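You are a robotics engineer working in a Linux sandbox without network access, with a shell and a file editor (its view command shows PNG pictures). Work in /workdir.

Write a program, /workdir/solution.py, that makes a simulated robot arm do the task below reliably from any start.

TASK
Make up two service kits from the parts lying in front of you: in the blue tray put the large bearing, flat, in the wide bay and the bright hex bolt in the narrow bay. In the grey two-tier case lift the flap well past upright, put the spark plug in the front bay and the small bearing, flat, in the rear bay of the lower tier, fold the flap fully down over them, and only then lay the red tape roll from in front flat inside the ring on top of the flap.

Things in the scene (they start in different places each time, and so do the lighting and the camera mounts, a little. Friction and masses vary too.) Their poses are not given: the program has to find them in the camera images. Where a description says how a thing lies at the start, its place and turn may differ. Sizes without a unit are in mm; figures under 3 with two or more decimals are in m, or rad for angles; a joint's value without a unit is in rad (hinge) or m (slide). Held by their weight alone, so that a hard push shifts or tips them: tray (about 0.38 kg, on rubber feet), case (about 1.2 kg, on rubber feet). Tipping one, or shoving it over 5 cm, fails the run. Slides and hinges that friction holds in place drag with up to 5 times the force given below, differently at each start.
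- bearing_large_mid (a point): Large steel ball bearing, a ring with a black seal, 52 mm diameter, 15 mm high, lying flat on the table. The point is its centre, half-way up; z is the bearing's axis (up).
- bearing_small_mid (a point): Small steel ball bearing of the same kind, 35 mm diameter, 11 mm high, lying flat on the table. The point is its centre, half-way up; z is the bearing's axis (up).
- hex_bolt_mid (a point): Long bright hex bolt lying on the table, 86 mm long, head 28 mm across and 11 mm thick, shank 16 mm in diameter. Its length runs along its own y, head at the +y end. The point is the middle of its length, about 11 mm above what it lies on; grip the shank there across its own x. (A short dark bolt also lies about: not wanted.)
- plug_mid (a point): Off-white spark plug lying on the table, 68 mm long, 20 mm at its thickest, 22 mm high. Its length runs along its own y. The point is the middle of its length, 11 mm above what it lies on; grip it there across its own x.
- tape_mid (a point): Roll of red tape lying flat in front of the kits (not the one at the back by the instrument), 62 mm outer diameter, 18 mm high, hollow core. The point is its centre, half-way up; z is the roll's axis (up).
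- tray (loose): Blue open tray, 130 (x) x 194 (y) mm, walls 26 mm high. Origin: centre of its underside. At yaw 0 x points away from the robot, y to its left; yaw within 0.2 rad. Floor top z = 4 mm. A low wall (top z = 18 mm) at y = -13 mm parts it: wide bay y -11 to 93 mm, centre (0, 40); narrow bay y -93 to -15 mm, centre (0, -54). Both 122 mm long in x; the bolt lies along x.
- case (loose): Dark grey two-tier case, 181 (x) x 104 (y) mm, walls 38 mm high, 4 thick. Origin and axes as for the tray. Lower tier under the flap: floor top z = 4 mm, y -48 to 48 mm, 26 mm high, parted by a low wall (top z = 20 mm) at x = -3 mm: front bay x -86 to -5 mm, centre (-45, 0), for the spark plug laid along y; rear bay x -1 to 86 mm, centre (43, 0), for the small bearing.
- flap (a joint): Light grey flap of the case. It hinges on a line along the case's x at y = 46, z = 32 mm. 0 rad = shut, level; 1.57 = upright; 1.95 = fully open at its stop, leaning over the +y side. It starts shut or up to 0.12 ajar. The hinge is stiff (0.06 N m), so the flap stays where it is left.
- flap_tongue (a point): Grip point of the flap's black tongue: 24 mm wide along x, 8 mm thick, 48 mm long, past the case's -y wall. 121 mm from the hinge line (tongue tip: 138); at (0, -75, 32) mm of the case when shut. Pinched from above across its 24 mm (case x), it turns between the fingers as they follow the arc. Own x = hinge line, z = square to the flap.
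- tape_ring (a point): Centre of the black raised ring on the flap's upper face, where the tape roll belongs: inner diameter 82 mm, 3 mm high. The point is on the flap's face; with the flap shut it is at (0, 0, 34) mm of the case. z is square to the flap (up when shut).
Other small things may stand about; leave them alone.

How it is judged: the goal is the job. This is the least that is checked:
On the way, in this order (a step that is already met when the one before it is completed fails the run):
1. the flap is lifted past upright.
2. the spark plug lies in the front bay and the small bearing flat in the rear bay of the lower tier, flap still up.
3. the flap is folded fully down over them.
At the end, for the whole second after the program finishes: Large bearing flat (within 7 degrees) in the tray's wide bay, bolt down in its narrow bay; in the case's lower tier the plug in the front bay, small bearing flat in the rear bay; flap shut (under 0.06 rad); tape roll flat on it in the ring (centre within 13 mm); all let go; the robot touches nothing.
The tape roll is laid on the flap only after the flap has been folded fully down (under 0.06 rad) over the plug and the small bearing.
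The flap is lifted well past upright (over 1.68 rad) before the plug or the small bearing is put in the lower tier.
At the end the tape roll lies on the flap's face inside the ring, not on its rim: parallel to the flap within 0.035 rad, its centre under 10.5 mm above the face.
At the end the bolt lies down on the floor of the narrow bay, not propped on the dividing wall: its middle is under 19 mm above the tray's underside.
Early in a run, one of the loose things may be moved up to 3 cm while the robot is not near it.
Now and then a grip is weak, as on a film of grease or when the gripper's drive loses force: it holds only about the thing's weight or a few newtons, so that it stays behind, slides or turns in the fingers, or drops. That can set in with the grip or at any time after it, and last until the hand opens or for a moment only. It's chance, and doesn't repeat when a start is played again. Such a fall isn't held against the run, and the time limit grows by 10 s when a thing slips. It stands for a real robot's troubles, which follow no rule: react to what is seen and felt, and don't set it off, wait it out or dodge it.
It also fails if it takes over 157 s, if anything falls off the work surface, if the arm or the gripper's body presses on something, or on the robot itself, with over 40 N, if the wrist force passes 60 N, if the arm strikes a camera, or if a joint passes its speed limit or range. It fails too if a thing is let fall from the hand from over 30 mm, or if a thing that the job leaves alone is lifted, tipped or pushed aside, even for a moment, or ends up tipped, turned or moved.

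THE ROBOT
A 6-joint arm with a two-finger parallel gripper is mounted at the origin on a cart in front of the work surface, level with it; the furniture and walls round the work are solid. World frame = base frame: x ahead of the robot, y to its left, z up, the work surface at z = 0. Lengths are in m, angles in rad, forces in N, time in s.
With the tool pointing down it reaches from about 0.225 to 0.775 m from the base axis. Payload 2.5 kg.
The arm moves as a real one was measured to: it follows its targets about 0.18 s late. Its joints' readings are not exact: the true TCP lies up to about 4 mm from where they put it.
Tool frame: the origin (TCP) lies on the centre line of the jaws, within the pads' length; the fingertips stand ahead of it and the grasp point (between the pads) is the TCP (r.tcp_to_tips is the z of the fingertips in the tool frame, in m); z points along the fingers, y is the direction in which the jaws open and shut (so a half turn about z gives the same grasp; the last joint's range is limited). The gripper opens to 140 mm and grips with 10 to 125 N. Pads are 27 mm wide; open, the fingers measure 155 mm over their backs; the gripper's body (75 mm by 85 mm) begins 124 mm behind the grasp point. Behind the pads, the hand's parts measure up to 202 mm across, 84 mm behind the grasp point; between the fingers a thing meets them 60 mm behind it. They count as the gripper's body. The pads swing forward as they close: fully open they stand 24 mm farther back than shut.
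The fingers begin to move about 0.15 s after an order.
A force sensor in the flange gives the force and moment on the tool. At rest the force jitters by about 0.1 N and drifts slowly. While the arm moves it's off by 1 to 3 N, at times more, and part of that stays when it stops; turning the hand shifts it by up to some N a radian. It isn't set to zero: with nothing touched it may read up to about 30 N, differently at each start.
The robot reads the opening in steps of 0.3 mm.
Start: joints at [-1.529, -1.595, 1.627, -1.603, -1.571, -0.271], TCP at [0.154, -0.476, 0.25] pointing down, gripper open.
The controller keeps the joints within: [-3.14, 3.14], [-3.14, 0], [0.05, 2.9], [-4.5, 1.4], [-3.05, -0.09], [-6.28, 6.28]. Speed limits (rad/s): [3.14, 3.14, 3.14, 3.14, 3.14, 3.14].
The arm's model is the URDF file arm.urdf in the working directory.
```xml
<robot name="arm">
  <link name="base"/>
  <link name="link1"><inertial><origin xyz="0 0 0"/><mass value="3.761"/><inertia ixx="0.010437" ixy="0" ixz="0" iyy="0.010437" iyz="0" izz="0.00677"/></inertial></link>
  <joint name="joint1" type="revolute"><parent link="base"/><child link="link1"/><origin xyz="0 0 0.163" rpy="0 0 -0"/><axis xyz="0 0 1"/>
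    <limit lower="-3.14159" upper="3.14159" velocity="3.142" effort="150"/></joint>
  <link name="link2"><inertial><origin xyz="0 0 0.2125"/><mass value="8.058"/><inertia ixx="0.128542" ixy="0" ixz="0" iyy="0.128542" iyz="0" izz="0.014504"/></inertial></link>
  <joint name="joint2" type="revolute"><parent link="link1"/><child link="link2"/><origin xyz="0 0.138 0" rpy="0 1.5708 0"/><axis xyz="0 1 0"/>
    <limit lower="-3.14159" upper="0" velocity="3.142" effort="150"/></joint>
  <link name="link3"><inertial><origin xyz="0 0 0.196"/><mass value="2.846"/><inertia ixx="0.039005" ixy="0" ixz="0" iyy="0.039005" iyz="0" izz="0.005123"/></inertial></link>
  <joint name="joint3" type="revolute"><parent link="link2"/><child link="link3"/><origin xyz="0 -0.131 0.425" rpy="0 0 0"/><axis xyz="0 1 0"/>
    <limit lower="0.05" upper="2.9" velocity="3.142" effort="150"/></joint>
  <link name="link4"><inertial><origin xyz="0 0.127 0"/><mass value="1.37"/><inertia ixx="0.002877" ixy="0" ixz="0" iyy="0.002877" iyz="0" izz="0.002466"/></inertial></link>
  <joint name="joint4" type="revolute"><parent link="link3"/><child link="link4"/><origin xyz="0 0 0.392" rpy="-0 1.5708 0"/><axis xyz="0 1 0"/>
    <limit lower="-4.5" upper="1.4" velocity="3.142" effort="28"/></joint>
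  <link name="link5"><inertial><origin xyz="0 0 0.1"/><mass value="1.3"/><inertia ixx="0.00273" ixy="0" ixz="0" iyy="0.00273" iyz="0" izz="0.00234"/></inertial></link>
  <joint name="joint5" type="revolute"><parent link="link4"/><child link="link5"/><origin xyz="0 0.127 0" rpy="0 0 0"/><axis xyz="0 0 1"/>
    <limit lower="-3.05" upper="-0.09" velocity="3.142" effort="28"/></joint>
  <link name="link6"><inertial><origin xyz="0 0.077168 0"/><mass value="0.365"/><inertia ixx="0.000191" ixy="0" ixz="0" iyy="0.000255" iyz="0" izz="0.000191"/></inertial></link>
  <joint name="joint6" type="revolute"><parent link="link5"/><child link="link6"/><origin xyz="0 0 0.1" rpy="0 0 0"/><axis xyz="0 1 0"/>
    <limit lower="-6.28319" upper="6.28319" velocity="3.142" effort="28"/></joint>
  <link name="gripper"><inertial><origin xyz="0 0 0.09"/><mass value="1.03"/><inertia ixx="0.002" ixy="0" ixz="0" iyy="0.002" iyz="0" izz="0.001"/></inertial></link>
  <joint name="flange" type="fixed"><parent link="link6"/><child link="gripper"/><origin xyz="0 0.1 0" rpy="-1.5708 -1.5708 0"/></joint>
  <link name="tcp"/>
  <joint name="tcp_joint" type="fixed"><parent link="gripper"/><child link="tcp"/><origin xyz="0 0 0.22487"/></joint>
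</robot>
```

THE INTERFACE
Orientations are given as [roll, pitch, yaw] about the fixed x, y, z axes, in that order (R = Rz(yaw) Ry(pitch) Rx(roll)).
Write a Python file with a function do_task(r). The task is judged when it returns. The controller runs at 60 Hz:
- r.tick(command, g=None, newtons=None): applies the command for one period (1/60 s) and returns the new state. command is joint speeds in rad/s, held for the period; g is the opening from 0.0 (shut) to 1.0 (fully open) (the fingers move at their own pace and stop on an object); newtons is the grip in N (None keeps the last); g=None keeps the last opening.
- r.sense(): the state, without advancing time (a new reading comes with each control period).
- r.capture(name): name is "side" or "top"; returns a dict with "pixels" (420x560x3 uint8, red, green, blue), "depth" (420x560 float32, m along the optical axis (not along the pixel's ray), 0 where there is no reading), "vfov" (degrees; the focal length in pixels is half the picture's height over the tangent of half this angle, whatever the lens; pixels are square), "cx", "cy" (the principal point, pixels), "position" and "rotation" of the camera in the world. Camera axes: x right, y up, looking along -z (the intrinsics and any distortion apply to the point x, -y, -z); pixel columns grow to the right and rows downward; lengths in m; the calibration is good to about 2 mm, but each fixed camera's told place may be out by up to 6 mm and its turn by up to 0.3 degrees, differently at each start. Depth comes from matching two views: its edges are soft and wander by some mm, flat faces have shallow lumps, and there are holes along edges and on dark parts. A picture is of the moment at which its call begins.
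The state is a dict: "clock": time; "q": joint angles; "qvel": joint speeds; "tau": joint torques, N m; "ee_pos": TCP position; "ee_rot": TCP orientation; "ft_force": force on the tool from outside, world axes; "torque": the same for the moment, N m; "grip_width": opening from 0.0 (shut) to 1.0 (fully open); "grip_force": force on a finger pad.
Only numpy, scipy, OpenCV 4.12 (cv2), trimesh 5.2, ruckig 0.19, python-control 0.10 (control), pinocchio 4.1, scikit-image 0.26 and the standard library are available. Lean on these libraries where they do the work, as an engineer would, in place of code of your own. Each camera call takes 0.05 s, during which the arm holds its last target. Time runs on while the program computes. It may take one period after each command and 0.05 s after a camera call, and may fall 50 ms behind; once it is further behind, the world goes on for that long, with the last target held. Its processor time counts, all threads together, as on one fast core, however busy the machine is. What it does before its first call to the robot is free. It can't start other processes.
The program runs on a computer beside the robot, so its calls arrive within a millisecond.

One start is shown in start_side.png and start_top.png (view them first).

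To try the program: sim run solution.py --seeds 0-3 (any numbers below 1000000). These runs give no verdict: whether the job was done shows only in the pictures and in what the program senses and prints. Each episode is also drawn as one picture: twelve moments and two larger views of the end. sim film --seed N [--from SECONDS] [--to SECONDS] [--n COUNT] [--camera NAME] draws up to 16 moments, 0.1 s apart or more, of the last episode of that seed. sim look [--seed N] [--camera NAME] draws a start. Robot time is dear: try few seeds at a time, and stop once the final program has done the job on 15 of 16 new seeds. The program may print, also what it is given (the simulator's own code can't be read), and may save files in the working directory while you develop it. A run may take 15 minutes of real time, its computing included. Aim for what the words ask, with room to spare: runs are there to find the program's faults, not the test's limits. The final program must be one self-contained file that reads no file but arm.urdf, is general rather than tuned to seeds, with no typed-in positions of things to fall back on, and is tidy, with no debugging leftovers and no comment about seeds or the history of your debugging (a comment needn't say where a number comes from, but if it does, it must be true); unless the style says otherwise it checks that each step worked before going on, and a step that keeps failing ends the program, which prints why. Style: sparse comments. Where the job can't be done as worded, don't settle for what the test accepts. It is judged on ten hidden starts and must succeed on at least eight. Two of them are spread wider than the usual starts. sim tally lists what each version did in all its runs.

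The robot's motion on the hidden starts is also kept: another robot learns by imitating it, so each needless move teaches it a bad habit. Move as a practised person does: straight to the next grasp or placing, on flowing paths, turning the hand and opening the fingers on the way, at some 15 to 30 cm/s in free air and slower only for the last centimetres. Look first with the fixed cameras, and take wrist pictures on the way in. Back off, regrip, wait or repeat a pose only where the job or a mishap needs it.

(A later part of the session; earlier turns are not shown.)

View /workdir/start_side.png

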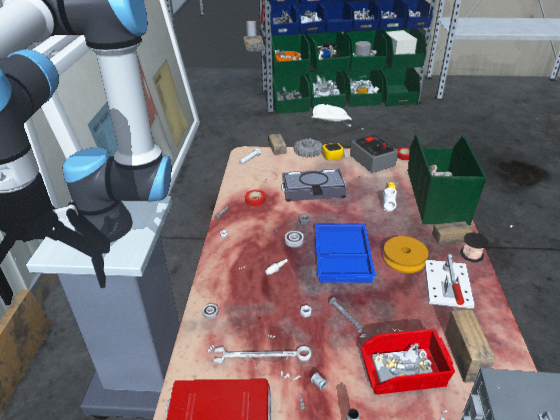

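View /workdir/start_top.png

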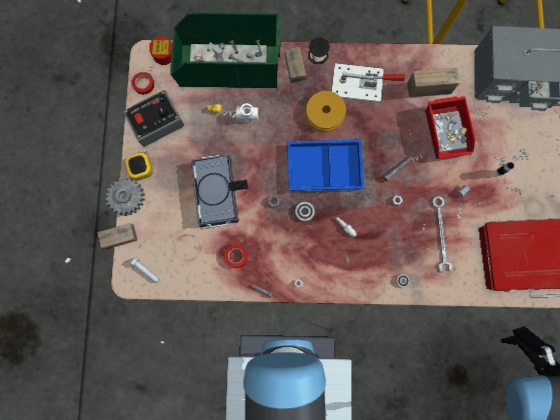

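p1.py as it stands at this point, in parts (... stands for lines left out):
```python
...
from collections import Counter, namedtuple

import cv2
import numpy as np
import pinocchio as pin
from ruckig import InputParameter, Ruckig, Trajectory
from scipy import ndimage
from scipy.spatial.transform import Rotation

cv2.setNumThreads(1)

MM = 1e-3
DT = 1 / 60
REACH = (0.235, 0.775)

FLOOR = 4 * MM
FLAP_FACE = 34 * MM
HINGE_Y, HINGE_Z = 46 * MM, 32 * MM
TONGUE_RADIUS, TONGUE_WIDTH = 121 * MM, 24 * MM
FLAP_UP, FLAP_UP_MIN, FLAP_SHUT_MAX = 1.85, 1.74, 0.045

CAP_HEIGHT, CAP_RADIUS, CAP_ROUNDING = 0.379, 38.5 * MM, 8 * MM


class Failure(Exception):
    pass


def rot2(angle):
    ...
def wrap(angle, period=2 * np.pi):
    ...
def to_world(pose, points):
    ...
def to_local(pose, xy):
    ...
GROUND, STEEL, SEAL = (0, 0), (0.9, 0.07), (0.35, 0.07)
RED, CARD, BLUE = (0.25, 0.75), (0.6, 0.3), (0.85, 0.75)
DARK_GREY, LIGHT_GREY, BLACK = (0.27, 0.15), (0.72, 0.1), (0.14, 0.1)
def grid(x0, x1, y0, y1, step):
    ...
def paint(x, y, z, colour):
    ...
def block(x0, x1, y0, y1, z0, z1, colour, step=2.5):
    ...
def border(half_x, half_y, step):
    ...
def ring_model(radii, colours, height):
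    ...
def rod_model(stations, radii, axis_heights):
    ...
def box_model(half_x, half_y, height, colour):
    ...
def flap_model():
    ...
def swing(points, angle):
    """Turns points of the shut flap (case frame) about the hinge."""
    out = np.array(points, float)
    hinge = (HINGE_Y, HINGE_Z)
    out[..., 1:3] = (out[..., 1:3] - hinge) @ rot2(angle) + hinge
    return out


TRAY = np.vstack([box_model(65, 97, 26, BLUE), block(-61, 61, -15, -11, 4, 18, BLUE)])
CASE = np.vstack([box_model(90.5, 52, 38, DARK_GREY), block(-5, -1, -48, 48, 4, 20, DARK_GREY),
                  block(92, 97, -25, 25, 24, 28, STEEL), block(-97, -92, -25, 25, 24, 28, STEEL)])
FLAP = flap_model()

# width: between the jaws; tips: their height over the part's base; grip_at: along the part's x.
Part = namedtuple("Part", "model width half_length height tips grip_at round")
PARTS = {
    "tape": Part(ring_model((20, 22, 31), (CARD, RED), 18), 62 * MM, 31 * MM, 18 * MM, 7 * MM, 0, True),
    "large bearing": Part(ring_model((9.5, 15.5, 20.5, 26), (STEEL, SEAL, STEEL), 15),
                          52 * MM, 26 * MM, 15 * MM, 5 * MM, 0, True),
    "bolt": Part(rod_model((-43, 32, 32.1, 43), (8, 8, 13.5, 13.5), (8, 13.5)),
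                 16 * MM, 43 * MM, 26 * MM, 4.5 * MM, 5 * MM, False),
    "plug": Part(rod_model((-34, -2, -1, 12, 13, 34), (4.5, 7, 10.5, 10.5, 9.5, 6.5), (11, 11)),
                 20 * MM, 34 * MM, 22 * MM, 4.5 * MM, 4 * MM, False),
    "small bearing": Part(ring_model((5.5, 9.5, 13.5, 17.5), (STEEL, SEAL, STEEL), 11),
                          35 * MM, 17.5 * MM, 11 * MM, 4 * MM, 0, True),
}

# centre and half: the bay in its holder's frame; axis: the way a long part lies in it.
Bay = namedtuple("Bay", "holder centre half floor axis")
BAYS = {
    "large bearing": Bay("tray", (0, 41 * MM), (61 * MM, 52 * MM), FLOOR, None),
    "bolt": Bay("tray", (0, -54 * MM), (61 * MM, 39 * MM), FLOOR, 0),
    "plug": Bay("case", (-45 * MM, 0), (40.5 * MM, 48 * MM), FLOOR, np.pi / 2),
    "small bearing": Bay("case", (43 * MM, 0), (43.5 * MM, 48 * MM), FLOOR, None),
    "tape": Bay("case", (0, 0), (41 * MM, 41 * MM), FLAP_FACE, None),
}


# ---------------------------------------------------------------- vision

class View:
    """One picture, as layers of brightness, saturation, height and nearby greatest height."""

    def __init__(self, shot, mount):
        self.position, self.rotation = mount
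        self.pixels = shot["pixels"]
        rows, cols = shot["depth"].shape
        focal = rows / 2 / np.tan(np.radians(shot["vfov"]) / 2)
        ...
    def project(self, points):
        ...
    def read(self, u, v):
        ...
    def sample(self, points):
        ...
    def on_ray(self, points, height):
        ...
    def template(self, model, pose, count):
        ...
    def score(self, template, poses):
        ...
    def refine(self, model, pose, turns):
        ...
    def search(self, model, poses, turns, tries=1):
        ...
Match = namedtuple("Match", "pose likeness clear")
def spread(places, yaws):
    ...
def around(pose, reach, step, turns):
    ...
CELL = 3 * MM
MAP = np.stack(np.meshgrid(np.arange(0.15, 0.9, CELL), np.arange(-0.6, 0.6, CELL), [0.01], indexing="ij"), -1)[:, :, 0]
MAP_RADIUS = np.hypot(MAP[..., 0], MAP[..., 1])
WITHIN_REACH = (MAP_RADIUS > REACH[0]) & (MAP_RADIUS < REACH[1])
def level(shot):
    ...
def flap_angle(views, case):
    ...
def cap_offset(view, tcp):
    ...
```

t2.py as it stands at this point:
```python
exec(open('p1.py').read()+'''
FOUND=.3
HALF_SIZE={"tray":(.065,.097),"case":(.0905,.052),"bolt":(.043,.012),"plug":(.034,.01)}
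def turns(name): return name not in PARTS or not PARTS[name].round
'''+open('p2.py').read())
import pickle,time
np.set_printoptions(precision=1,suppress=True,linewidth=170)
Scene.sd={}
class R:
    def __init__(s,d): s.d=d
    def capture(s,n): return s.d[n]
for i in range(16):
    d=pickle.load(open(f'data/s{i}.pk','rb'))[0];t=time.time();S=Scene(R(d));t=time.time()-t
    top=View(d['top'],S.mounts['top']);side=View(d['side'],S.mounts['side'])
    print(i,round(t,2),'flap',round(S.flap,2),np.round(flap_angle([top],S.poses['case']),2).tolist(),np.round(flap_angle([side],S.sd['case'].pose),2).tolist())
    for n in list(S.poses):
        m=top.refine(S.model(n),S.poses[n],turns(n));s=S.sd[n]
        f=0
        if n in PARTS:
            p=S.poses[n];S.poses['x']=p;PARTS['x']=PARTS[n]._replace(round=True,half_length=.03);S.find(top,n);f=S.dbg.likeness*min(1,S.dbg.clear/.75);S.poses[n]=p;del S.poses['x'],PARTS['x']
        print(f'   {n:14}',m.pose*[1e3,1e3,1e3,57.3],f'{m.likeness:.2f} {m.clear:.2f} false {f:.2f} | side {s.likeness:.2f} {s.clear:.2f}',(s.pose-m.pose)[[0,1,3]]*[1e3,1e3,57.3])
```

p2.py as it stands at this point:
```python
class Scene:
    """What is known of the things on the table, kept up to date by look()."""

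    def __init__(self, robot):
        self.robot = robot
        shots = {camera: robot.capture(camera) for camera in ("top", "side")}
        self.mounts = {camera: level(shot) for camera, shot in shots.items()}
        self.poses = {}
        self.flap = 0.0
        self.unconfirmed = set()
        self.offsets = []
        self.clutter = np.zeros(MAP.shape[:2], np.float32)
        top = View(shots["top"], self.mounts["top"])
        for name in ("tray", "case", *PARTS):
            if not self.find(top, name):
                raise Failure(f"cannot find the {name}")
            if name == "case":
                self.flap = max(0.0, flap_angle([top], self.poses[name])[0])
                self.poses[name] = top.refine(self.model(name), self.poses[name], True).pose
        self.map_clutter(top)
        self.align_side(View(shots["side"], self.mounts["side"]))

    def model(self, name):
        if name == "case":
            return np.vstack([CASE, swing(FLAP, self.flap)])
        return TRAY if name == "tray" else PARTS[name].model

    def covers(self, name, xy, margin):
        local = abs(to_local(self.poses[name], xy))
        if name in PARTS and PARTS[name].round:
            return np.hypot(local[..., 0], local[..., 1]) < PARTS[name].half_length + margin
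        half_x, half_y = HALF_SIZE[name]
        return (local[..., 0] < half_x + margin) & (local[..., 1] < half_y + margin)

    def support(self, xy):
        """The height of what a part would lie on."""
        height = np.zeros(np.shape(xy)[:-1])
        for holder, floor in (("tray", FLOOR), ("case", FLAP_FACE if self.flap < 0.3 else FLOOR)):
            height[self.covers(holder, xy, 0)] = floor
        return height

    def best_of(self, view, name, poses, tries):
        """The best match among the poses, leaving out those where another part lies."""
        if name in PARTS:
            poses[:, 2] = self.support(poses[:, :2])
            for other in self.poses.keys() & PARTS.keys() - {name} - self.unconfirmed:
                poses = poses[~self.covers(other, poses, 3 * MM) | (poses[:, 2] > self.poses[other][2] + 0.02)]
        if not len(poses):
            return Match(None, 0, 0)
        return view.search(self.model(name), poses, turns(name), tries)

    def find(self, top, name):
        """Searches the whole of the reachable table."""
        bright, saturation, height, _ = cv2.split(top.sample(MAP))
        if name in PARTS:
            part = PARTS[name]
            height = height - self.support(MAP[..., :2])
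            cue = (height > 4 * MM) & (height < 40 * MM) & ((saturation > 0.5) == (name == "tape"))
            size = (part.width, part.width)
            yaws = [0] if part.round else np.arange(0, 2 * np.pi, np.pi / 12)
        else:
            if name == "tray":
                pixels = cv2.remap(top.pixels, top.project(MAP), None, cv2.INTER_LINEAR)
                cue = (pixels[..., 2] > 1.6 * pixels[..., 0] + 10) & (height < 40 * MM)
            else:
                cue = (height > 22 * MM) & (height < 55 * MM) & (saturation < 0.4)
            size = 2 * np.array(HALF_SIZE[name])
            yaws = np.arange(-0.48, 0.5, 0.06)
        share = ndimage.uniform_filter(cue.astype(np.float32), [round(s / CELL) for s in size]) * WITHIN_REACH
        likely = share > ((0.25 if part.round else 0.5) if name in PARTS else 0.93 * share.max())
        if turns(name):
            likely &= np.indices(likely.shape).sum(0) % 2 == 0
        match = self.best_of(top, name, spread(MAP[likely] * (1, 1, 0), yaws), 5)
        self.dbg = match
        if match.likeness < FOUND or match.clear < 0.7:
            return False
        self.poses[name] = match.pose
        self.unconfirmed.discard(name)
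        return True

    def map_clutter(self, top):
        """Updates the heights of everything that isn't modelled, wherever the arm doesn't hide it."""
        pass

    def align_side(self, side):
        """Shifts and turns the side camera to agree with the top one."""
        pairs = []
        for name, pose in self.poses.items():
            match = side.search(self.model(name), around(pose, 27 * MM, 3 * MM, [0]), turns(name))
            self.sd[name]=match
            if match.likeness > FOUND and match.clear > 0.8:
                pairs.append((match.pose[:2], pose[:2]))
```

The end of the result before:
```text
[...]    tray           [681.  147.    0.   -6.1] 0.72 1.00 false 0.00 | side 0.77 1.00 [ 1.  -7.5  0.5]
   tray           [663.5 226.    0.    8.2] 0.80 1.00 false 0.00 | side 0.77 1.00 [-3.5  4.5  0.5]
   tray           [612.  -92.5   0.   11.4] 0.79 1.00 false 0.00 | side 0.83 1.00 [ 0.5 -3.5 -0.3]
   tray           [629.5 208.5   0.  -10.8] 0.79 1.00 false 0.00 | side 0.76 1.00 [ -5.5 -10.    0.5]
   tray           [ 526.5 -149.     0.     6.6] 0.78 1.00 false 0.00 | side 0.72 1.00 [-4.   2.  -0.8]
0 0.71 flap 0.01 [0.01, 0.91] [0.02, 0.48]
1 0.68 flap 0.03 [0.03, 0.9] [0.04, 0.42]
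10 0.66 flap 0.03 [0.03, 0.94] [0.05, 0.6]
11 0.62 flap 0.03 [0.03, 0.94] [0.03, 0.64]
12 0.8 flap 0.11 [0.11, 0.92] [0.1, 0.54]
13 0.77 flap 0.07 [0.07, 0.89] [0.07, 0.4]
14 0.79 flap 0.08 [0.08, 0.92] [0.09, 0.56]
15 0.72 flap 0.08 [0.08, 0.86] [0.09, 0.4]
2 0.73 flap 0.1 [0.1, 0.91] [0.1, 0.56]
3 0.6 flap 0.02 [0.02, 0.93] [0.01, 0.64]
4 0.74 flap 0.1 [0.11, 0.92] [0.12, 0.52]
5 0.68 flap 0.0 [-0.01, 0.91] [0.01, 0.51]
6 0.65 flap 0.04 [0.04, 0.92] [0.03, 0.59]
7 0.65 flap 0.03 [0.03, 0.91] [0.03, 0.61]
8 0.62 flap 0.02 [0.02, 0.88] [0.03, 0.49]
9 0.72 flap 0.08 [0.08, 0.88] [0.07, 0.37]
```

```bash
cd /workdir; python3 - <<'E'
s=open('p1.py').read()
s=s.replace("REACH = (0.235, 0.775)","REACH = (0.235, 0.82)")
s=s.replace('''CAP_HEIGHT, CAP_RADIUS''','''FOUND, MISSING = 0.58, 0.4

STROKE = 140 * MM
GRIP_FORCE, TONGUE_FORCE = 20, 12
SPEED, LEAD = 0.28, 0.085
MAX_TRIES = 5

CAP_HEIGHT, CAP_RADIUS''')
s=s.replace("box_model(65, 97, 26, BLUE)","box_model(66.5, 98.5, 26, BLUE)")
s=s.replace('''# centre and half: the bay''','''HALF_SIZE = {"tray": (68 * MM, 100 * MM), "case": (91 * MM, 52 * MM),
             "bolt": (43 * MM, 12 * MM), "plug": (34 * MM, 10 * MM)}

# centre and half: the bay''')
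s=s.replace('''

# ---------------------------------------------------------------- vision
''','''

def turns(name):
    return name not in PARTS or not PARTS[name].round


def thin(points, cell=3.5 * MM):
    """The highest point of each cell of the plan, leaving out ground and floors."""
    points = points[points[:, 2] > FLOOR + MM, :3]
    points = points[np.argsort(-points[:, 2], kind="stable")]
    return points[np.unique(np.floor(points[:, :2] / cell) @ (1, 4096), return_index=True)[1]]


SOLIDS = {"tray": thin(TRAY), "case": thin(CASE), **{name: thin(part.model) for name, part in PARTS.items()}}
FLAP_SOLID = thin(FLAP, 6 * MM)


# ---------------------------------------------------------------- vision
''')
open('p1.py','w').write(s)
s=open('p2.py').read()
s=s[:s.index("    def map_clutter")].replace("        self.dbg = match\n","")
s=s.replace('''        self.map_clutter(top)
''','''        self.map_clutter(top, None)
''').replace('''        self.clutter = np.zeros(MAP.shape[:2], np.float32)
''','''        self.side_error = {}
        self.heights = np.zeros(MAP.shape[:2], np.float32)
''').replace('''        self.unconfirmed = set()
''','''        self.unconfirmed, self.lost = set(), set()
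''').replace("- self.unconfirmed:","- self.lost:").replace('''        self.poses[name] = match.pose
        self.unconfirmed.discard(name)
''','''        self.poses[name] = match.pose
        self.confirm(name)
''')
s+='''    def confirm(self, name):
        self.unconfirmed.discard(name)
        self.lost.discard(name)

    def expect(self, name, pose):
        self.poses[name] = pose
        self.side_error.pop(name, None)
        self.unconfirmed.add(name)

    def align_side(self, shot):
        """Shifts and turns the side camera to agree with the top one."""
        side = View(shot, self.mounts["side"])
        matches = {name: side.search(self.model(name), around(pose, 27 * MM, 3.5 * MM, [0]), turns(name))
                   for name, pose in self.poses.items()}
        matches = {name: m.pose for name, m in matches.items() if m.likeness > FOUND and m.clear > 0.8}
        if len(matches) < 2:
            raise Failure("the two cameras disagree")
        seen = np.array([pose[:2] for pose in matches.values()])
        known = np.array([self.poses[name][:2] for name in matches])
        a, b = seen - seen.mean(0), known - known.mean(0)
        turn = np.sum(a[:, 0] * b[:, 1] - a[:, 1] * b[:, 0]) / (np.sum(a * b) + 0.1)
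        shift = np.median(known - seen @ rot2(turn).T, axis=0)
        move = np.array([*shift, 0, turn])
        position, rotation = self.mounts["side"]
        self.mounts["side"] = to_world(move, position), Rotation.from_euler("z", turn).as_matrix() @ rotation
        for name, pose in matches.items():
            self.side_error[name] = np.append(to_world(move, pose[:3]), pose[3] + turn) - self.poses[name]

    def track(self, view, name, camera):
        """Follows a thing near its last pose; returns whether it was seen."""
        old = self.poses[name]
        error = self.side_error.get(name, 0) if camera == "side" else 0
        match = here = view.refine(self.model(name), old + error, turns(name))
        if here.clear < 0.4:
            return False
        if here.likeness < 0.66 or np.hypot(*(here.pose - error - old)[:2]) > 3 * MM:
            if name in PARTS:
                poses = around(old, 38 * MM, 3.5 * MM, np.linspace(-0.5, 0.5, 5) if turns(name) else [0])
            else:
                poses = around(old, 40 * MM, 5 * MM, np.linspace(-0.12, 0.12, 5))
            nearby = self.best_of(view, name, poses, 1)
            if nearby.clear > 0.7 and nearby.likeness > max(FOUND, here.likeness + 0.02):
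                match = nearby
        if match.likeness < FOUND or match.clear < 0.55:
            if here.likeness < MISSING and here.clear > 0.8:
                self.lost.add(name)
            return False
        sharp = camera == "top" and match.clear > 0.93
        if sharp or gap(match.pose - error, old) > 5 * MM:
            self.poses[name] = match.pose - error
        self.confirm(name)
        return True

    def look(self, names, tcp, cameras=("top", "side")):
        views = {camera: View(self.robot.capture(camera), self.mounts[camera]) for camera in cameras}
        if "flap" in self.unconfirmed:
            angle, evidence = flap_angle(views.values(), self.poses["case"])
            if evidence > 0.2:
                self.flap = max(0.0, angle)
                self.confirm("flap")
        for name in names:
            if name in self.poses:
                any(self.track(view, name, camera) for camera, view in views.items())
        if "top" in views:
            offset = cap_offset(views["top"], tcp)
            if offset is not None:
                self.offsets.append(np.append(tcp[:2], offset))
            if names:
                self.map_clutter(views["top"], tcp)
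        return views

    def bias(self, xy):
        """What to add to a place in the scene to get the arm's own reading of it."""
        if not self.offsets:
            return np.zeros(3)
        offsets = np.array(self.offsets)
        weights = 1 / (0.12 ** 2 + ((offsets[:, :2] - xy) ** 2).sum(1))
        return np.average(offsets[:, 2:], axis=0, weights=weights)

    def map_clutter(self, top, tcp):
        """Updates the heights of all that isn't modelled, wherever the arm doesn't hide it."""
        _, _, height, tallest = cv2.split(top.sample(MAP))
        if tcp is None:
            visible = height < 0.3
            self.table = cv2.erode(np.uint8(height > -12 * MM), np.ones((35, 35))) > 0
        else:
            visible = (cv2.dilate(tallest, np.ones((9, 9))) < 0.06) & (np.hypot(*(MAP - tcp).T[:2]).T > 0.11)
        ground = np.float32(abs(height) < 4 * MM)
        lumps = cv2.blur(height * ground, (15, 15)) / (cv2.blur(ground, (15, 15)) + 0.05)
        self.heights[visible] = cv2.blur(height - lumps, (2, 2))[visible]
        cells = np.nonzero(self.heights > 3 * MM)
        points = top.on_ray(MAP[cells], self.heights[cells])
        modelled = self.modelled(points)
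        self.heights[cells[0][modelled], cells[1][modelled]] = 0
        self.clutter = points[~modelled]
        # Small things read lower than they are.
        self.clutter[:, 2] += np.minimum(0.6 * self.clutter[:, 2], 8 * MM) + 2 * MM

    def modelled(self, points):
        x, y = to_local(self.poses["case"], points).T
        on_flap = (points[:, 2] > 45 * MM) & (abs(x) < 0.1) & (abs(y) < 0.11)
        known = on_flap | (abs(x) < 20 * MM) & (abs(y + 70 * MM) < 32 * MM) & (points[:, 2] > 0.02 * (self.flap > 0.3))
        for name in self.poses:
            known |= self.covers(name, points, 6 * MM if name in PARTS else 10 * MM)
        return known

    def obstacles(self, without=(), flap=None):
        solids = [to_world(pose, SOLIDS[name]) for name, pose in self.poses.items() if name not in without]
        if "flap" not in without:
            solids.append(to_world(self.poses["case"], swing(FLAP_SOLID, self.flap if flap is None else flap)))
        clutter = self.clutter
        for name in self.poses.keys() & set(without):
            clutter = clutter[~self.covers(name, clutter, 6 * MM)]
        return np.vstack([clutter, *solids])

    def in_bay(self, name):
        part, bay = PARTS[name], BAYS[name]
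        pose, holder = self.poses[name], self.poses[bay.holder]
        offset = to_local(holder, pose) - bay.centre
        if name in self.lost or abs(pose[2] - bay.floor) > MM:
            return False
        if name == "tape":
            return np.hypot(*offset) < 8 * MM
        if part.round:
            extent = part.half_length
        else:
            extent = abs(rot2(pose[3] - holder[3])) @ (part.half_length - 2 * MM, part.width / 2 - 2 * MM)
        return bool(np.all(abs(offset) + extent < np.array(bay.half) + 1.5 * MM))


def gap(a, b):
    """How far apart two poses are, counting a turn at the lever of a small part."""
    return np.hypot(*(a - b)[:2]) + 20 * MM * abs(wrap(a[3] - b[3]))


# ---------------------------------------------------------------- planning
# Hand poses are (x, y, z, yaw) of the TCP, pointing down; the jaws close across the yaw direction.

def setback(opening):
    """How far the pads stand behind their shut position."""
    return 0.1 * (1 - np.sqrt(1 - (opening / 0.2 - 0.049) ** 2))


def hand_boxes(opening):
    """The hand as upright boxes: half length, half width, and the underside's height over the tips."""
    half = opening / 2
    return [(14 * MM, half + 8 * MM, 0), (14 * MM, half + 14 * MM, 30 * MM), (20 * MM, half + 32 * MM, 66 * MM),
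            (20 * MM, np.maximum(half + 32 * MM, 68 * MM), 95 * MM), (39 * MM, 45 * MM, 140 * MM)]


def beside(points, places, yaws):
    """Distances of the points from each hand's two planes of symmetry."""
    dx, dy = (np.float32(points[:, i] - places[:, i, None]) for i in (0, 1))
    c, s = np.float32(np.cos(yaws)[:, None]), np.float32(np.sin(yaws)[:, None])
    return abs(c * dx + s * dy), abs(c * dy - s * dx)


def room(obstacles, places, yaws, opening, tips):
    """The sideways clearance of the hand at each place, with its tips at the given height."""
    near = obstacles[np.hypot(*(obstacles[:, :2] - places.mean(0)).T) < opening / 2 + 0.09]
    least = np.full(len(yaws), 0.03)
    for half_u, half_w, rise in hand_boxes(opening):
        points = near[near[:, 2] > tips + rise - (4 * MM if rise else 1.5 * MM)]
        if len(points):
            u, w = beside(points, places, yaws)
            least = np.minimum(least, np.maximum(u - half_u, w - half_w).min(1))
    return least


def headroom(obstacles, places, yaws, boxes, margins):
    """The least height of the tips at each place that takes the boxes over the obstacles."""
    inside = (obstacles[:, :2] > places.min(0) - 0.12) & (obstacles[:, :2] < places.max(0) + 0.12)
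    near = obstacles[inside.all(1)]
    need = np.zeros(len(places))
    for half_u, half_w, rise in boxes:
        points = near[near[:, 2] > rise + 8 * MM]
        if len(points):
            u, w = beside(points, places, yaws)
            under = (u < (half_u + margins)[:, None]) & (w < (half_w + margins)[:, None])
            need = np.maximum(need, (under * np.float32(points[:, 2] - rise)).max(1))
    return need + 20 * MM


def profile(distance, speed, acceleration, start_speed=0.0, end_speed=0.0):
    """A jerk-limited move, one sample per control period."""
    if distance < 1e-5:
        return np.array([distance])
    order, path = InputParameter(1), Trajectory(1)
    order.current_position, order.current_velocity = [0], [start_speed]
    order.target_position, order.target_velocity = [distance], [end_speed]
    order.max_velocity, order.max_acceleration, order.max_jerk = [speed], [acceleration], [6 * acceleration]
    Ruckig(1).calculate(order, path)
    times = np.linspace(0, path.duration, max(1, round(path.duration / DT)) + 1)[1:]
    return np.array([path.at_time(t)[0][0] for t in times])


def descent(drop, speed, creep):
    """Like profile(), but slow over the last stretch."""
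    slow = 0.04
    if drop < creep + 10 * MM:
        return profile(drop, slow, 0.3)
    fast = profile(drop - creep, speed, 0.9, end_speed=slow)
    return np.append(fast, fast[-1] + profile(creep, slow, 0.2, start_speed=slow))


def delayed(samples, delay, length):
    return np.concatenate([np.zeros(delay), samples, np.full(max(0, length - delay - len(samples)), samples[-1])])[:length]


def route(start, goal, obstacles, openings, payload):
    """The best of a few curves over the table: points, share of the length, and tip height needed."""
    chord = goal[:2] - start[:2]
    length = np.linalg.norm(chord)
    across = np.array([-chord[1], chord[0]]) / max(length, 1e-6)
    t = np.linspace(0, 1, 200)[:, None]
    best = None
    for bow in (0, 0.05, -0.05, 0.11, -0.11, 0.2, -0.2):
        if best and best[0] < length + 2 * 0.075 + bow ** 2 / max(length, 0.1):
            break
        curve = start[:2] + chord * t + 3 * t * (1 - t) * bow * across
        radii = np.hypot(*curve.T)
        if radii.min() < min(0.28, radii[0] - MM, radii[-1] - MM) or radii.max() > max(0.78, radii[0], radii[-1]) + MM:
            continue
        run = np.append(0, np.cumsum(np.hypot(*np.diff(curve, axis=0).T) + 1e-9))
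        share = np.linspace(0, 1, 8 + int(run[-1] / (14 * MM)))
        places = np.column_stack([np.interp(share, run / run[-1], c) for c in curve.T])
        margins = np.minimum(18 * MM, 2 * MM + 0.5 * run[-1] * np.minimum(share, 1 - share))
        boxes = hand_boxes(np.where(share < 0.25, openings[0], np.where(share < 0.9, max(openings), openings[1])))
        need = headroom(obstacles, places, start[3] + (goal[3] - start[3]) * share, boxes + payload, margins)
        cost = run[-1] + 2 * max(need.max(), 0.075)
        if not best or cost < best[0]:
            best = cost, curve, run, share, ndimage.maximum_filter1d(need, 3)
    if not best:
        raise Failure("no path within the arm's reach")
    return best[1:]


def transit(start, goal, obstacles, openings, payload, tips, creep):
    """Rise, crossing and descent, overlapped as far as the obstacles allow.

    Returns the poses, and for each the share of the crossing done and the distance still to cross.
    """
    curve, run, share, need = route(start, goal, obstacles, openings, payload)
    length = max(run[-1], 0.2 * abs(goal[3] - start[3]), 1e-4)
    done = profile(length, SPEED, 0.75) / length
    left = (1 - done) * length
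    floor = np.maximum(np.interp(done, share, need), 40 * MM) + tips
    floor = np.where(left > 8 * MM, np.maximum(floor, min(goal[2], 0.03) + 45 * MM), floor)
    floor[(done * length < 1.5 * MM) | (left < 1.5 * MM)] = -1
    top = max(floor.max() + 6 * MM, start[2], goal[2])
    pace = lambda dz: np.clip(dz / (0.6 * len(done) * DT), 0.15, 0.25)
    rise, fall = profile(top - start[2], pace(top - start[2]), 1.0), descent(top - goal[2], pace(top - goal[2]), creep)
    total = len(rise) + len(done) + len(fall)
    up = start[2] + delayed(rise, 0, total)
    first = next(k for k in range(len(rise) + 1) if np.all(up[k:k + len(done)] >= floor))
    crossing = slice(first, first + len(done))
    last = next(k for k in range(max(0, crossing.stop - len(fall), len(rise) - len(fall) // 2), total)
                if np.all((up - delayed(fall, k, total))[crossing] >= floor))
    total = max(last + len(fall), crossing.stop, len(rise))
    done = delayed(done, first, total)
    poses = np.column_stack([*(np.interp(done, run / run[-1], c) for c in curve.T),
                             up[:total] - delayed(fall, last, total), start[3] + (goal[3] - start[3]) * done])
    return poses, done, (1 - done) * length


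# ---------------------------------------------------------------- arm

class Arm:
    def __init__(self, robot, model):
        self.robot, self.model, self.data = robot, model, model.createData()
        self.frame = model.getFrameId("tcp")
        self.state = robot.sense()
        self.joints = np.array(self.state["q"])
        self.pose = np.append(self.state["ee_pos"], self.state["ee_rot"][2])
        self.bias = np.zeros(3)
        self.resting_force = np.array(self.state["ft_force"])
        self.opening, self.newtons = self.width, GRIP_FORCE

    @property
    def width(self):
        return self.state["grip_width"] * STROKE

    @property
    def tcp(self):
        return np.array(self.state["ee_pos"])

    @property
    def force(self):
        return self.state["ft_force"] - self.resting_force

    def height_for(self, tips, opening):
        return tips + self.robot.tcp_to_tips - setback(opening)

    def nearest_yaw(self, yaws):
        """The equivalent grasps that need the least turning, kept within the last joint's range."""
        yaws = self.pose[3] + wrap(yaws - self.pose[3], np.pi)
        return yaws - np.pi * np.sign(yaws) * (abs(yaws) > 4.5)

    def tick(self, pose, lead=LEAD):
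        """Commands a little ahead of the pose, to make up for part of the arm's lag."""
        aim = pose + lead / DT * (pose - self.pose)
        self.pose = np.array(pose)
        rotation = pin.rpy.rpyToMatrix(np.pi, 0, aim[3])
        joints = self.joints
        for _ in range(2):
            jacobian = pin.computeFrameJacobian(self.model, self.data, joints, self.frame, pin.LOCAL_WORLD_ALIGNED)
            now = pin.updateFramePlacement(self.model, self.data, self.frame)
            error = np.append(aim[:3] + self.bias - now.translation, pin.log3(rotation @ now.rotation.T))
            joints = joints + np.linalg.solve(jacobian, error)
        speeds = (joints - self.joints) / DT
        speeds /= max(1, abs(speeds).max() / 2.9)
        self.joints = self.joints + speeds * DT
        self.state = self.robot.tick(speeds, self.opening / STROKE, self.newtons)
        self.resting_force += self.force * DT / 0.4

    def wait(self, seconds, until=lambda: False):
        end = self.robot.sense()["clock"] + seconds
        self.tick(self.pose)
        while self.state["clock"] < end and not until():
            self.tick(self.pose)

    def follow(self, poses, watch=lambda i: None, limit=lambda i: 25):
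        """Runs along the poses. Returns None, "contact", or what watch() gave as a reason to brake."""
        index, rate, reason = -1.0, 1.0, None
        while index < len(poses) - 1 and rate > 0:
            index = min(index + rate, len(poses) - 1)
            i = int(index)
            self.tick(poses[i] + (index - i) * (poses[min(i + 1, len(poses) - 1)] - poses[i]))
            if np.linalg.norm(self.force) > limit(i):
                self.recoil()
                return reason or "contact"
            if reason:
                rate -= DT / 0.2
            else:
                reason = watch(i)
        return reason

    def recoil(self):
        """Drops the rest of the move and eases off what the hand has met."""
        away = self.force / np.linalg.norm(self.force)
        here = np.append(self.tcp - self.bias, self.pose[3] + wrap(self.state["ee_rot"][2] - self.pose[3]))
        self.tick(here + np.append(2.5 * MM * away, 0), lead=0)
        self.wait(0.06)
        self.tick(here + np.append(1 * MM * away, 0), lead=0)

    def finish_grip(self):
        """Waits for the fingers to stop and returns their opening."""
        widths = []

        def stopped():
            widths.append(self.width)
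            squeezing = self.state["grip_force"] > 0.6 * self.newtons or self.width < 2 * MM
            return squeezing and len(widths) > 3 and abs(widths[-4] - widths[-1]) < 0.5 * MM

        self.wait(0.6, stopped)
        return self.width


# ---------------------------------------------------------------- the job

Grasp = namedtuple("Grasp", "pose opening shift room")


class Job:
    def __init__(self, robot, model):
        self.scene = Scene(robot)
        self.arm = Arm(robot, model)
        self.tries = Counter()
        self.current = None

    def run(self):
        while True:
            step = self.next_step()
            if step[0] == "done":
                return
            self.tries[step] += 1
            if self.tries[step] > MAX_TRIES:
                raise Failure(f"'{' '.join(step)}' did not work in {MAX_TRIES} tries")
            self.current = step
            getattr(self, step[0])(step[1])

    def next_step(self):
        scene = self.scene
        if scene.lost:
            return "survey", min(scene.lost)
        for kit in (("large bearing", "bolt"), ("plug", "small bearing")):
            todo = [name for name in kit if not scene.in_bay(name)]
            if not todo:
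                continue
            if BAYS[kit[0]].holder == "case" and scene.flap < FLAP_UP_MIN:
                hemmed = [name for name in todo if scene.flap < 0.3 and self.hemmed_in(name)]
                return ("set_aside", hemmed[0]) if hemmed else ("move_flap", "up")
            if self.current and self.current[1] in todo:
                return "pack", self.current[1]
            return "pack", min(todo, key=self.detour)
        if scene.flap > FLAP_SHUT_MAX:
            return "move_flap", "down"
        if not scene.in_bay("tape"):
            return "pack", "tape"
        if self.current[0] == "pack":
            return "withdraw", "tape"
        if scene.unconfirmed:
            return "survey", min(scene.unconfirmed)
        return "done", ""

    def detour(self, name):
        """How much longer the way is if the part is fetched now and not from its holder later."""
        place, holder = self.scene.poses[name][:2], self.scene.poses[BAYS[name].holder][:2]
        return np.linalg.norm(place - self.arm.pose[:2]) - np.linalg.norm(place - holder)

    def hemmed_in(self, name):
        """Whether the raised flap would keep the hand from the part."""
        if np.hypot(*(self.scene.poses[name] - self.scene.poses["case"])[:2]) > 0.22:
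            return False
        with_flap_up = self.plan_grasp(name, FLAP_UP).room
        return with_flap_up < 4 * MM and self.plan_grasp(name).room > with_flap_up + MM

    def look(self, skip=(), cameras=("top", "side")):
        """Looks at whatever still matters."""
        scene = self.scene
        names = [name for name in scene.poses if name not in skip and (
            name not in PARTS or name in scene.unconfirmed or not scene.in_bay(name))]
        return scene.look(names, self.arm.tcp, cameras)

    def travel(self, goal, opening, target=None, carrying=None, creep=10 * MM, shift=0.0):
        """Moves the hand to the goal, checking on the way in that the target is still there."""
        arm, scene = self.arm, self.scene
        payload = []
        if carrying:
            part = PARTS[carrying]
            payload = [(part.half_length + abs(shift), max(part.width / 2, 14 * MM), -part.tips)]
        openings = (arm.width, arm.width if carrying else opening)
        poses, done, left = transit(arm.pose, goal, scene.obstacles(), openings, payload, arm.robot.tcp_to_tips, creep)
        arrival = np.argmax(left < 1.5 * MM)
        checkpoint = np.argmax(left < 12 * MM)
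        known = scene.poses[target].copy() if target else None

        def watch(i):
            if carrying and arm.width < 4 * MM:
                return "dropped"
            if not carrying and (done[i] > 0.25 or arm.opening > 0.12):
                arm.opening = opening
            if not scene.offsets and done[i] > 0.5 and (arm.tcp[1] > -0.3 or i >= checkpoint) and i % 8 == checkpoint % 8:
                scene.look([], arm.tcp, ["top"])
            arm.bias += (scene.bias(goal[:2]) - arm.bias) / max(arrival - i, 6)
            if target and i == checkpoint:
                scene.look([target, *(scene.unconfirmed - {target})], arm.tcp, ["side"])
                if target in scene.lost or gap(scene.poses[target], known) > 4 * MM:
                    return "moved"
                if not carrying and self.next_step() != self.current:
                    return "moved"
            return None

        return arm.follow(poses, watch, lambda i: 9 if i > arrival + 6 else 25)

    def plan_grasp(self, name, flap=None):
        """The grasp that forgives the largest error for the least turning of the hand."""
        arm, scene, part, bay = self.arm, self.scene, PARTS[name], BAYS[name]
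        pose = scene.poses[name]
        obstacles = scene.obstacles([name], flap)
        if part.round:
            yaws = arm.nearest_yaw(arm.pose[3] + np.arange(0, np.pi, np.pi / 18))
            shifts = np.zeros(len(yaws))
            effort = 1.2 * MM * abs(yaws - arm.pose[3])
        else:
            shifts = part.grip_at + np.array([0, -4, 4, -8, 8, -14, 14]) * MM
            yaws = arm.nearest_yaw(np.full(len(shifts), pose[3]))
            effort = 0.2 * abs(shifts - part.grip_at)
        places = to_world(pose, np.column_stack([shifts, 0 * shifts]))
        tips = pose[2] + part.tips
        options = []
        for play in np.array([12, 9, 6, 4]) * MM:
            opening = part.width + 2 * play
            tolerance = np.minimum(play, room(obstacles, places, yaws, opening, tips + setback(opening) - setback(part.width)))
            i = np.argmax(tolerance - effort)
            hand = np.array([*places[i], arm.height_for(tips, part.width), yaws[i]])
            options.append((tolerance[i] - effort[i], Grasp(hand, opening, shifts[i], tolerance[i])))
        return max(options, key=lambda option: option[0])[1]

    def plan_release(self, name, place, axis, turn, shift):
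        """The hand's pose and the part's for setting it down; turn is the part's yaw less the hand's."""
        arm, part = self.arm, PARTS[name]
        if part.round:
            yaws = arm.nearest_yaw(arm.pose[3] + np.arange(0, np.pi, np.pi / 18))
            clearance = room(self.scene.obstacles(), np.tile(place[:2], (len(yaws), 1)), yaws,
                             part.width + 12 * MM, place[2] + part.tips)
            yaw = yaws[np.argmax(np.minimum(clearance, 14 * MM) - 1.5 * MM * abs(yaws - arm.pose[3]))]
        else:
            yaw = float(arm.nearest_yaw(axis))
        pose = np.append(place, 0 if part.round else yaw + turn)
        height = arm.height_for(place[2] + part.tips + 1.5 * MM, part.width)
        return np.array([*to_world(pose, (shift, 0)), height, yaw]), pose

    def pack(self, name):
        def destination():
            bay = BAYS[name]
            holder = self.scene.poses[bay.holder]
            return to_world(holder, (*bay.centre, bay.floor)), holder[3] + (bay.axis or 0)

        self.carry(name, destination, BAYS[name].holder)

    def set_aside(self, name):
        """Moves a part to the nearest free spot before the flap goes up."""
        scene = self.scene
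        spots = MAP[::4, ::4][(scene.table & (MAP_RADIUS > 0.3) & (MAP_RADIUS < 0.7))[::4, ::4]] * (1, 1, 0)
        spots = spots[scene.support(spots[:, :2]) == 0]
        obstacles = scene.obstacles([name], FLAP_UP)
        free = np.minimum(cKDTree(obstacles[:, :2]).query(spots[:, :2])[0] - 55 * MM,
                          cKDTree(obstacles[obstacles[:, 2] > 0.06, :2]).query(spots[:, :2])[0] - 90 * MM)
        way = sum(np.hypot(*(spots[:, :2] - scene.poses[n][:2]).T) for n in (name, "case"))
        spot = spots[np.argmin(way - 30 * np.minimum(free, 0))]
        self.carry(name, lambda: (spot, self.arm.pose[3]), None)

    def carry(self, name, destination, holder):
        arm, scene, part = self.arm, self.scene, PARTS[name]
        grasp = self.plan_grasp(name)
        creep = 10 * MM if grasp.room > 4 * MM else 35 * MM
        outcome = self.travel(grasp.pose, grasp.opening, name, creep=creep)
        if outcome == "moved":
            self.look()
            return
        if outcome and arm.pose[2] > grasp.pose[2] + 4 * MM:
            print(f"the fingers met something over the {name}")
            scene.lost.add(name)
            return
        arm.opening, arm.newtons = 0, GRIP_FORCE
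        arm.tick(arm.pose)
        self.look(skip=[name])
        origin = scene.poses.pop(name)
        turn = origin[3] - grasp.pose[3]
        hand, pose = self.plan_release(name, *destination(), turn, grasp.shift)
        held = arm.finish_grip()
        if not 0.45 * part.width < held < part.width + 12 * MM:
            print(f"missed the {name}")
            scene.poses[name] = origin
            self.let_go(grasp.opening)
            scene.lost.add(name)
            return
        for _ in range(MAX_TRIES):
            outcome = self.travel(hand, 0, holder, name, shift=grasp.shift)
            if outcome == "moved":
                self.look()
                if holder in scene.lost:
                    self.survey(holder, carrying=name)
                hand, pose = self.plan_release(name, *destination(), turn, grasp.shift)
            elif outcome != "contact" or np.hypot(*(arm.pose - hand)[:2]) < 5 * MM:
                break
        else:
            raise Failure(f"cannot bring the {name} to its place")
        if outcome == "dropped":
            print(f"the {name} slipped out")
            scene.expect(name, origin)
            arm.opening = grasp.opening
            arm.wait(0.3)
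            self.look()
            if name in scene.unconfirmed:
                scene.lost.add(name)
            return
        if outcome and arm.pose[2] > hand[2] + 4 * MM:
            # A part that has turned in the fingers touches early; a light push lays it flat.
            way_down = profile(arm.pose[2] - hand[2], 0.025, 0.3)
            arm.follow(arm.pose - np.outer(way_down, (0, 0, 1, 0)), limit=lambda i: 14)
        scene.expect(name, pose)
        self.let_go(max(arm.width, part.width) + 12 * MM, skip=[name])

    def let_go(self, opening, skip=()):
        arm = self.arm
        arm.opening = opening
        arm.tick(arm.pose)
        self.look(skip)
        arm.wait(0.8, lambda: arm.width > opening - 4 * MM)

    def tongue(self, angle, depth):
        """Where the TCP is when the fingertips reach the given depth below the tongue's grip point."""
        point = to_world(self.scene.poses["case"], swing((0, HINGE_Y - TONGUE_RADIUS, HINGE_Z), angle))
        point[2] = self.arm.height_for(point[2] - depth, TONGUE_WIDTH)
        return point

    def move_flap(self, way):
        arm, scene = self.arm, self.scene
        start, end = scene.flap, FLAP_UP if way == "up" else -0.02
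        yaw = arm.nearest_yaw(np.array([scene.poses["case"][3] + np.pi / 2]))
        obstacles = scene.obstacles(["flap"])
        place = self.tongue(start, 0)[None, :2]
        height = HINGE_Z + TONGUE_RADIUS * np.sin(min(start, end) if way == "down" else start)
        options = [(min(play, 8 * MM, room(obstacles, self.tongue(0, 0)[None, :2], yaw, TONGUE_WIDTH + 2 * play, height - depth)[0]), depth, play)
                   for depth in (15 * MM, 11 * MM, 8 * MM) for play in (11 * MM, 6 * MM)]
        _, depth, play = max(options)
        outcome = self.travel(np.append(self.tongue(start, depth), yaw), TONGUE_WIDTH + 2 * play, "case")
        if outcome == "moved":
            self.look()
            return
        if way == "down" and scene.unconfirmed & {"plug", "small bearing"}:
            scene.lost |= scene.unconfirmed
            return
        if outcome:
            print("the fingers met something over the tongue")
            scene.unconfirmed.add("flap")
            scene.lost.add("case")
            return
        arm.opening, arm.newtons = 0, TONGUE_FORCE
        if abs(arm.finish_grip() - TONGUE_WIDTH) < 5 * MM:
            arc = TONGUE_RADIUS * abs(end - start)
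            run = descent(arc, 0.18, 12 * MM) if way == "down" else profile(arc, 0.18, 0.5)
            angles = start + (end - start) * run / arc
            poses = np.array([np.append(self.tongue(angle, depth), yaw) for angle in angles])
            outcome = arm.follow(poses, lambda i: arm.width < TONGUE_WIDTH - 6 * MM and "slipped",
                                 lambda i: 9 if angles[i] < 0.06 and way == "down" else 25)
            scene.flap = max(0.0, angles[np.argmin(np.linalg.norm(poses - arm.pose, axis=1))])
        else:
            outcome = "missed"
        scene.unconfirmed.add("flap")
        self.let_go(TONGUE_WIDTH + 2 * play)
        if outcome in ("slipped", "missed"):
            print(f"lost hold of the tongue ({outcome})")
            scene.lost |= scene.unconfirmed & {"flap"}

    def withdraw(self, name):
        arm = self.arm
        arm.follow(arm.pose + np.outer(profile(0.1, 0.22, 0.9), (0, 0, 1, 0)))
        self.look()

    def survey(self, name, carrying=None):
        """Draws the arm back from under the top camera and finds everything that is in doubt."""
        arm, scene = self.arm, self.scene
        side = np.sign(arm.pose[1]) * np.clip(abs(arm.pose[1]), 0.22, 0.35)
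        self.travel(np.array([0.2, side, 0.14, arm.pose[3]]), arm.opening, carrying=carrying)
        arm.wait(0.1)
        doubtful = scene.lost | scene.unconfirmed
        scene.unconfirmed.add("flap")
        top = self.look()["top"]
        for thing in ("tray", "case", *PARTS):
            if thing in doubtful | scene.lost:
                scene.lost.add(thing)
                scene.find(top, thing)


def do_task(r):
    model = pin.buildModelFromUrdf("arm.urdf")
    try:
        Job(r, model).run()
    except Failure as failure:
        print(f"Stopped: {failure}")
'''
s=s.replace('self.align_side(View(shots["side"], self.mounts["side"]))','self.align_side(shots["side"])')
open('solution.py','w').write(open('p1.py').read().replace("from scipy.spatial.transform","from scipy.spatial import cKDTree\nfrom scipy.spatial.transform")+"\n"+s)
E
cat > exp2.py <<'E'
exec(open('solution.py').read())
import pickle,time
def do_task(r):
    j=Job(r,pin.buildModelFromUrdf("arm.urdf"));a,S=j.arm,j.scene
    caps=[];t0=r.sense()['clock']
    S.offsets=[np.zeros(5)]
    spots=MAP[::4,::4][(S.table&(MAP_RADIUS>.35)&(MAP_RADIUS<.55)&(abs(MAP[...,1])<.25))[::4,::4]];spots=spots[S.support(spots[:,:2])==0]
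    sp=spots[cKDTree(S.obstacles()[:,:2]).query(spots[:,:2])[0].argmax()]
    P0={k:v.copy() for k,v in S.poses.items()}
    def snap():
        a.wait(.15);c=r.capture('top');caps.append((a.tcp,c,S.mounts['top']))
        v=View(c,S.mounts['top'])
        for n in S.poses:
            S.track(v,n,'top')
            if gap(S.poses[n],P0[n])>.004: print('moved',n,round(a.state['clock'],1),(S.poses[n]-P0[n]).round(3));P0[n]=S.poses[n].copy()
    for p in((.35,-.3,.1),(.6,-.2,.1),(.62,.25,.1),(.38,.35,.1)):
        j.travel(np.array([*p,-1.3]),0);snap()
    j.travel(np.array([sp[0],sp[1],.0245,-1.3]),0);snap();a.wait(.2)
    o=cap_offset(View(caps[-1][1],S.mounts['top']),a.tcp)
    print(a.follow(a.pose-np.outer(np.arange(1,140)*.005/60,(0,0,1,0)),limit=lambda i:4))
    print('t0',t0,'touch',(a.pose[2]-.020)*1e3,'cap',o*1e3,'spot',sp)
    pickle.dump((caps,a.pose[2]-.020),open('data/c%d.pkl'%time.time_ns(),'wb'))
E
sim run exp2.py --seeds 2-7
```

```text
seed 2: stopped at 25.22 s: the force at the wrist passed 60 N (25.22 s, 0.62 s of it while the program computed)
  peaks (forces smoothed over 0.04 s; joint_speed as a share of its limit): {'wrist_N': 61.68, 'joint_speed': 0.83}
  printed:
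    moved large bearing 5.6 [0.01  0.027 0.    0.   ]
seed 3: stopped at 17.07 s: the arm or the gripper's body pressed on something with over 40 N (17.07 s, 0.5 s of it while the program computed)
  peaks (forces smoothed over 0.04 s; joint_speed as a share of its limit): {'wrist_N': 49.39, 'joint_speed': 0.89}
  printed:
    moved plug 5.3 [-0.02   0.001  0.     0.   ]
seed 4: stopped at 17.55 s: the arm or the gripper's body pressed on something with over 40 N (gripper body/arm wrist3 on gear_c9) (17.55 s, 0.65 s of it while the program computed)
  peaks (forces smoothed over 0.04 s; joint_speed as a share of its limit): {'wrist_N': 55.09, 'joint_speed': 0.82}
  printed:
    moved case 5.6 [-0.009  0.016  0.    -0.015]
seed 5: stopped at 9.48 s: the force at the wrist passed 60 N (9.48 s, 0.54 s of it while the program computed)
  peaks (forces smoothed over 0.04 s; joint_speed as a share of its limit): {'wrist_N': 70.95, 'joint_speed': 0.82}
  printed:
    moved large bearing 5.3 [ 0.019 -0.014  0.     0.   ]
seed 6: stopped at 23.60 s: the arm or the gripper's body pressed on something with over 40 N (23.6 s, 0.52 s of it while the program computed)
  peaks (forces smoothed over 0.04 s; joint_speed as a share of its limit): {'wrist_N': 45.79, 'joint_speed': 0.82}
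  printed:
    moved plug 5.7 [-0.018 -0.008  0.     0.   ]
seed 7: stopped at 17.42 s: the arm or the gripper's body pressed on something with over 40 N (gripper body/arm wrist3 on gear_c9) (17.42 s, 0.62 s of it while the program computed)
  peaks (forces smoothed over 0.04 s; joint_speed as a share of its limit): {'wrist_N': 51.09, 'joint_speed': 0.79}
  printed:
    moved tape 5.4 [0.023 0.008 0.    0.   ]
seed 2 drawn, picture: /workdir/pics/film_23_2.png
seed 3 drawn, picture: /workdir/pics/film_23_3.png
seed 4 drawn, picture: /workdir/pics/film_23_4.png
seed 5 drawn, picture: /workdir/pics/film_23_5.png
seed 6 drawn, picture: /workdir/pics/film_23_6.png
seed 7 drawn, picture: /workdir/pics/film_23_7.png
6 run
```

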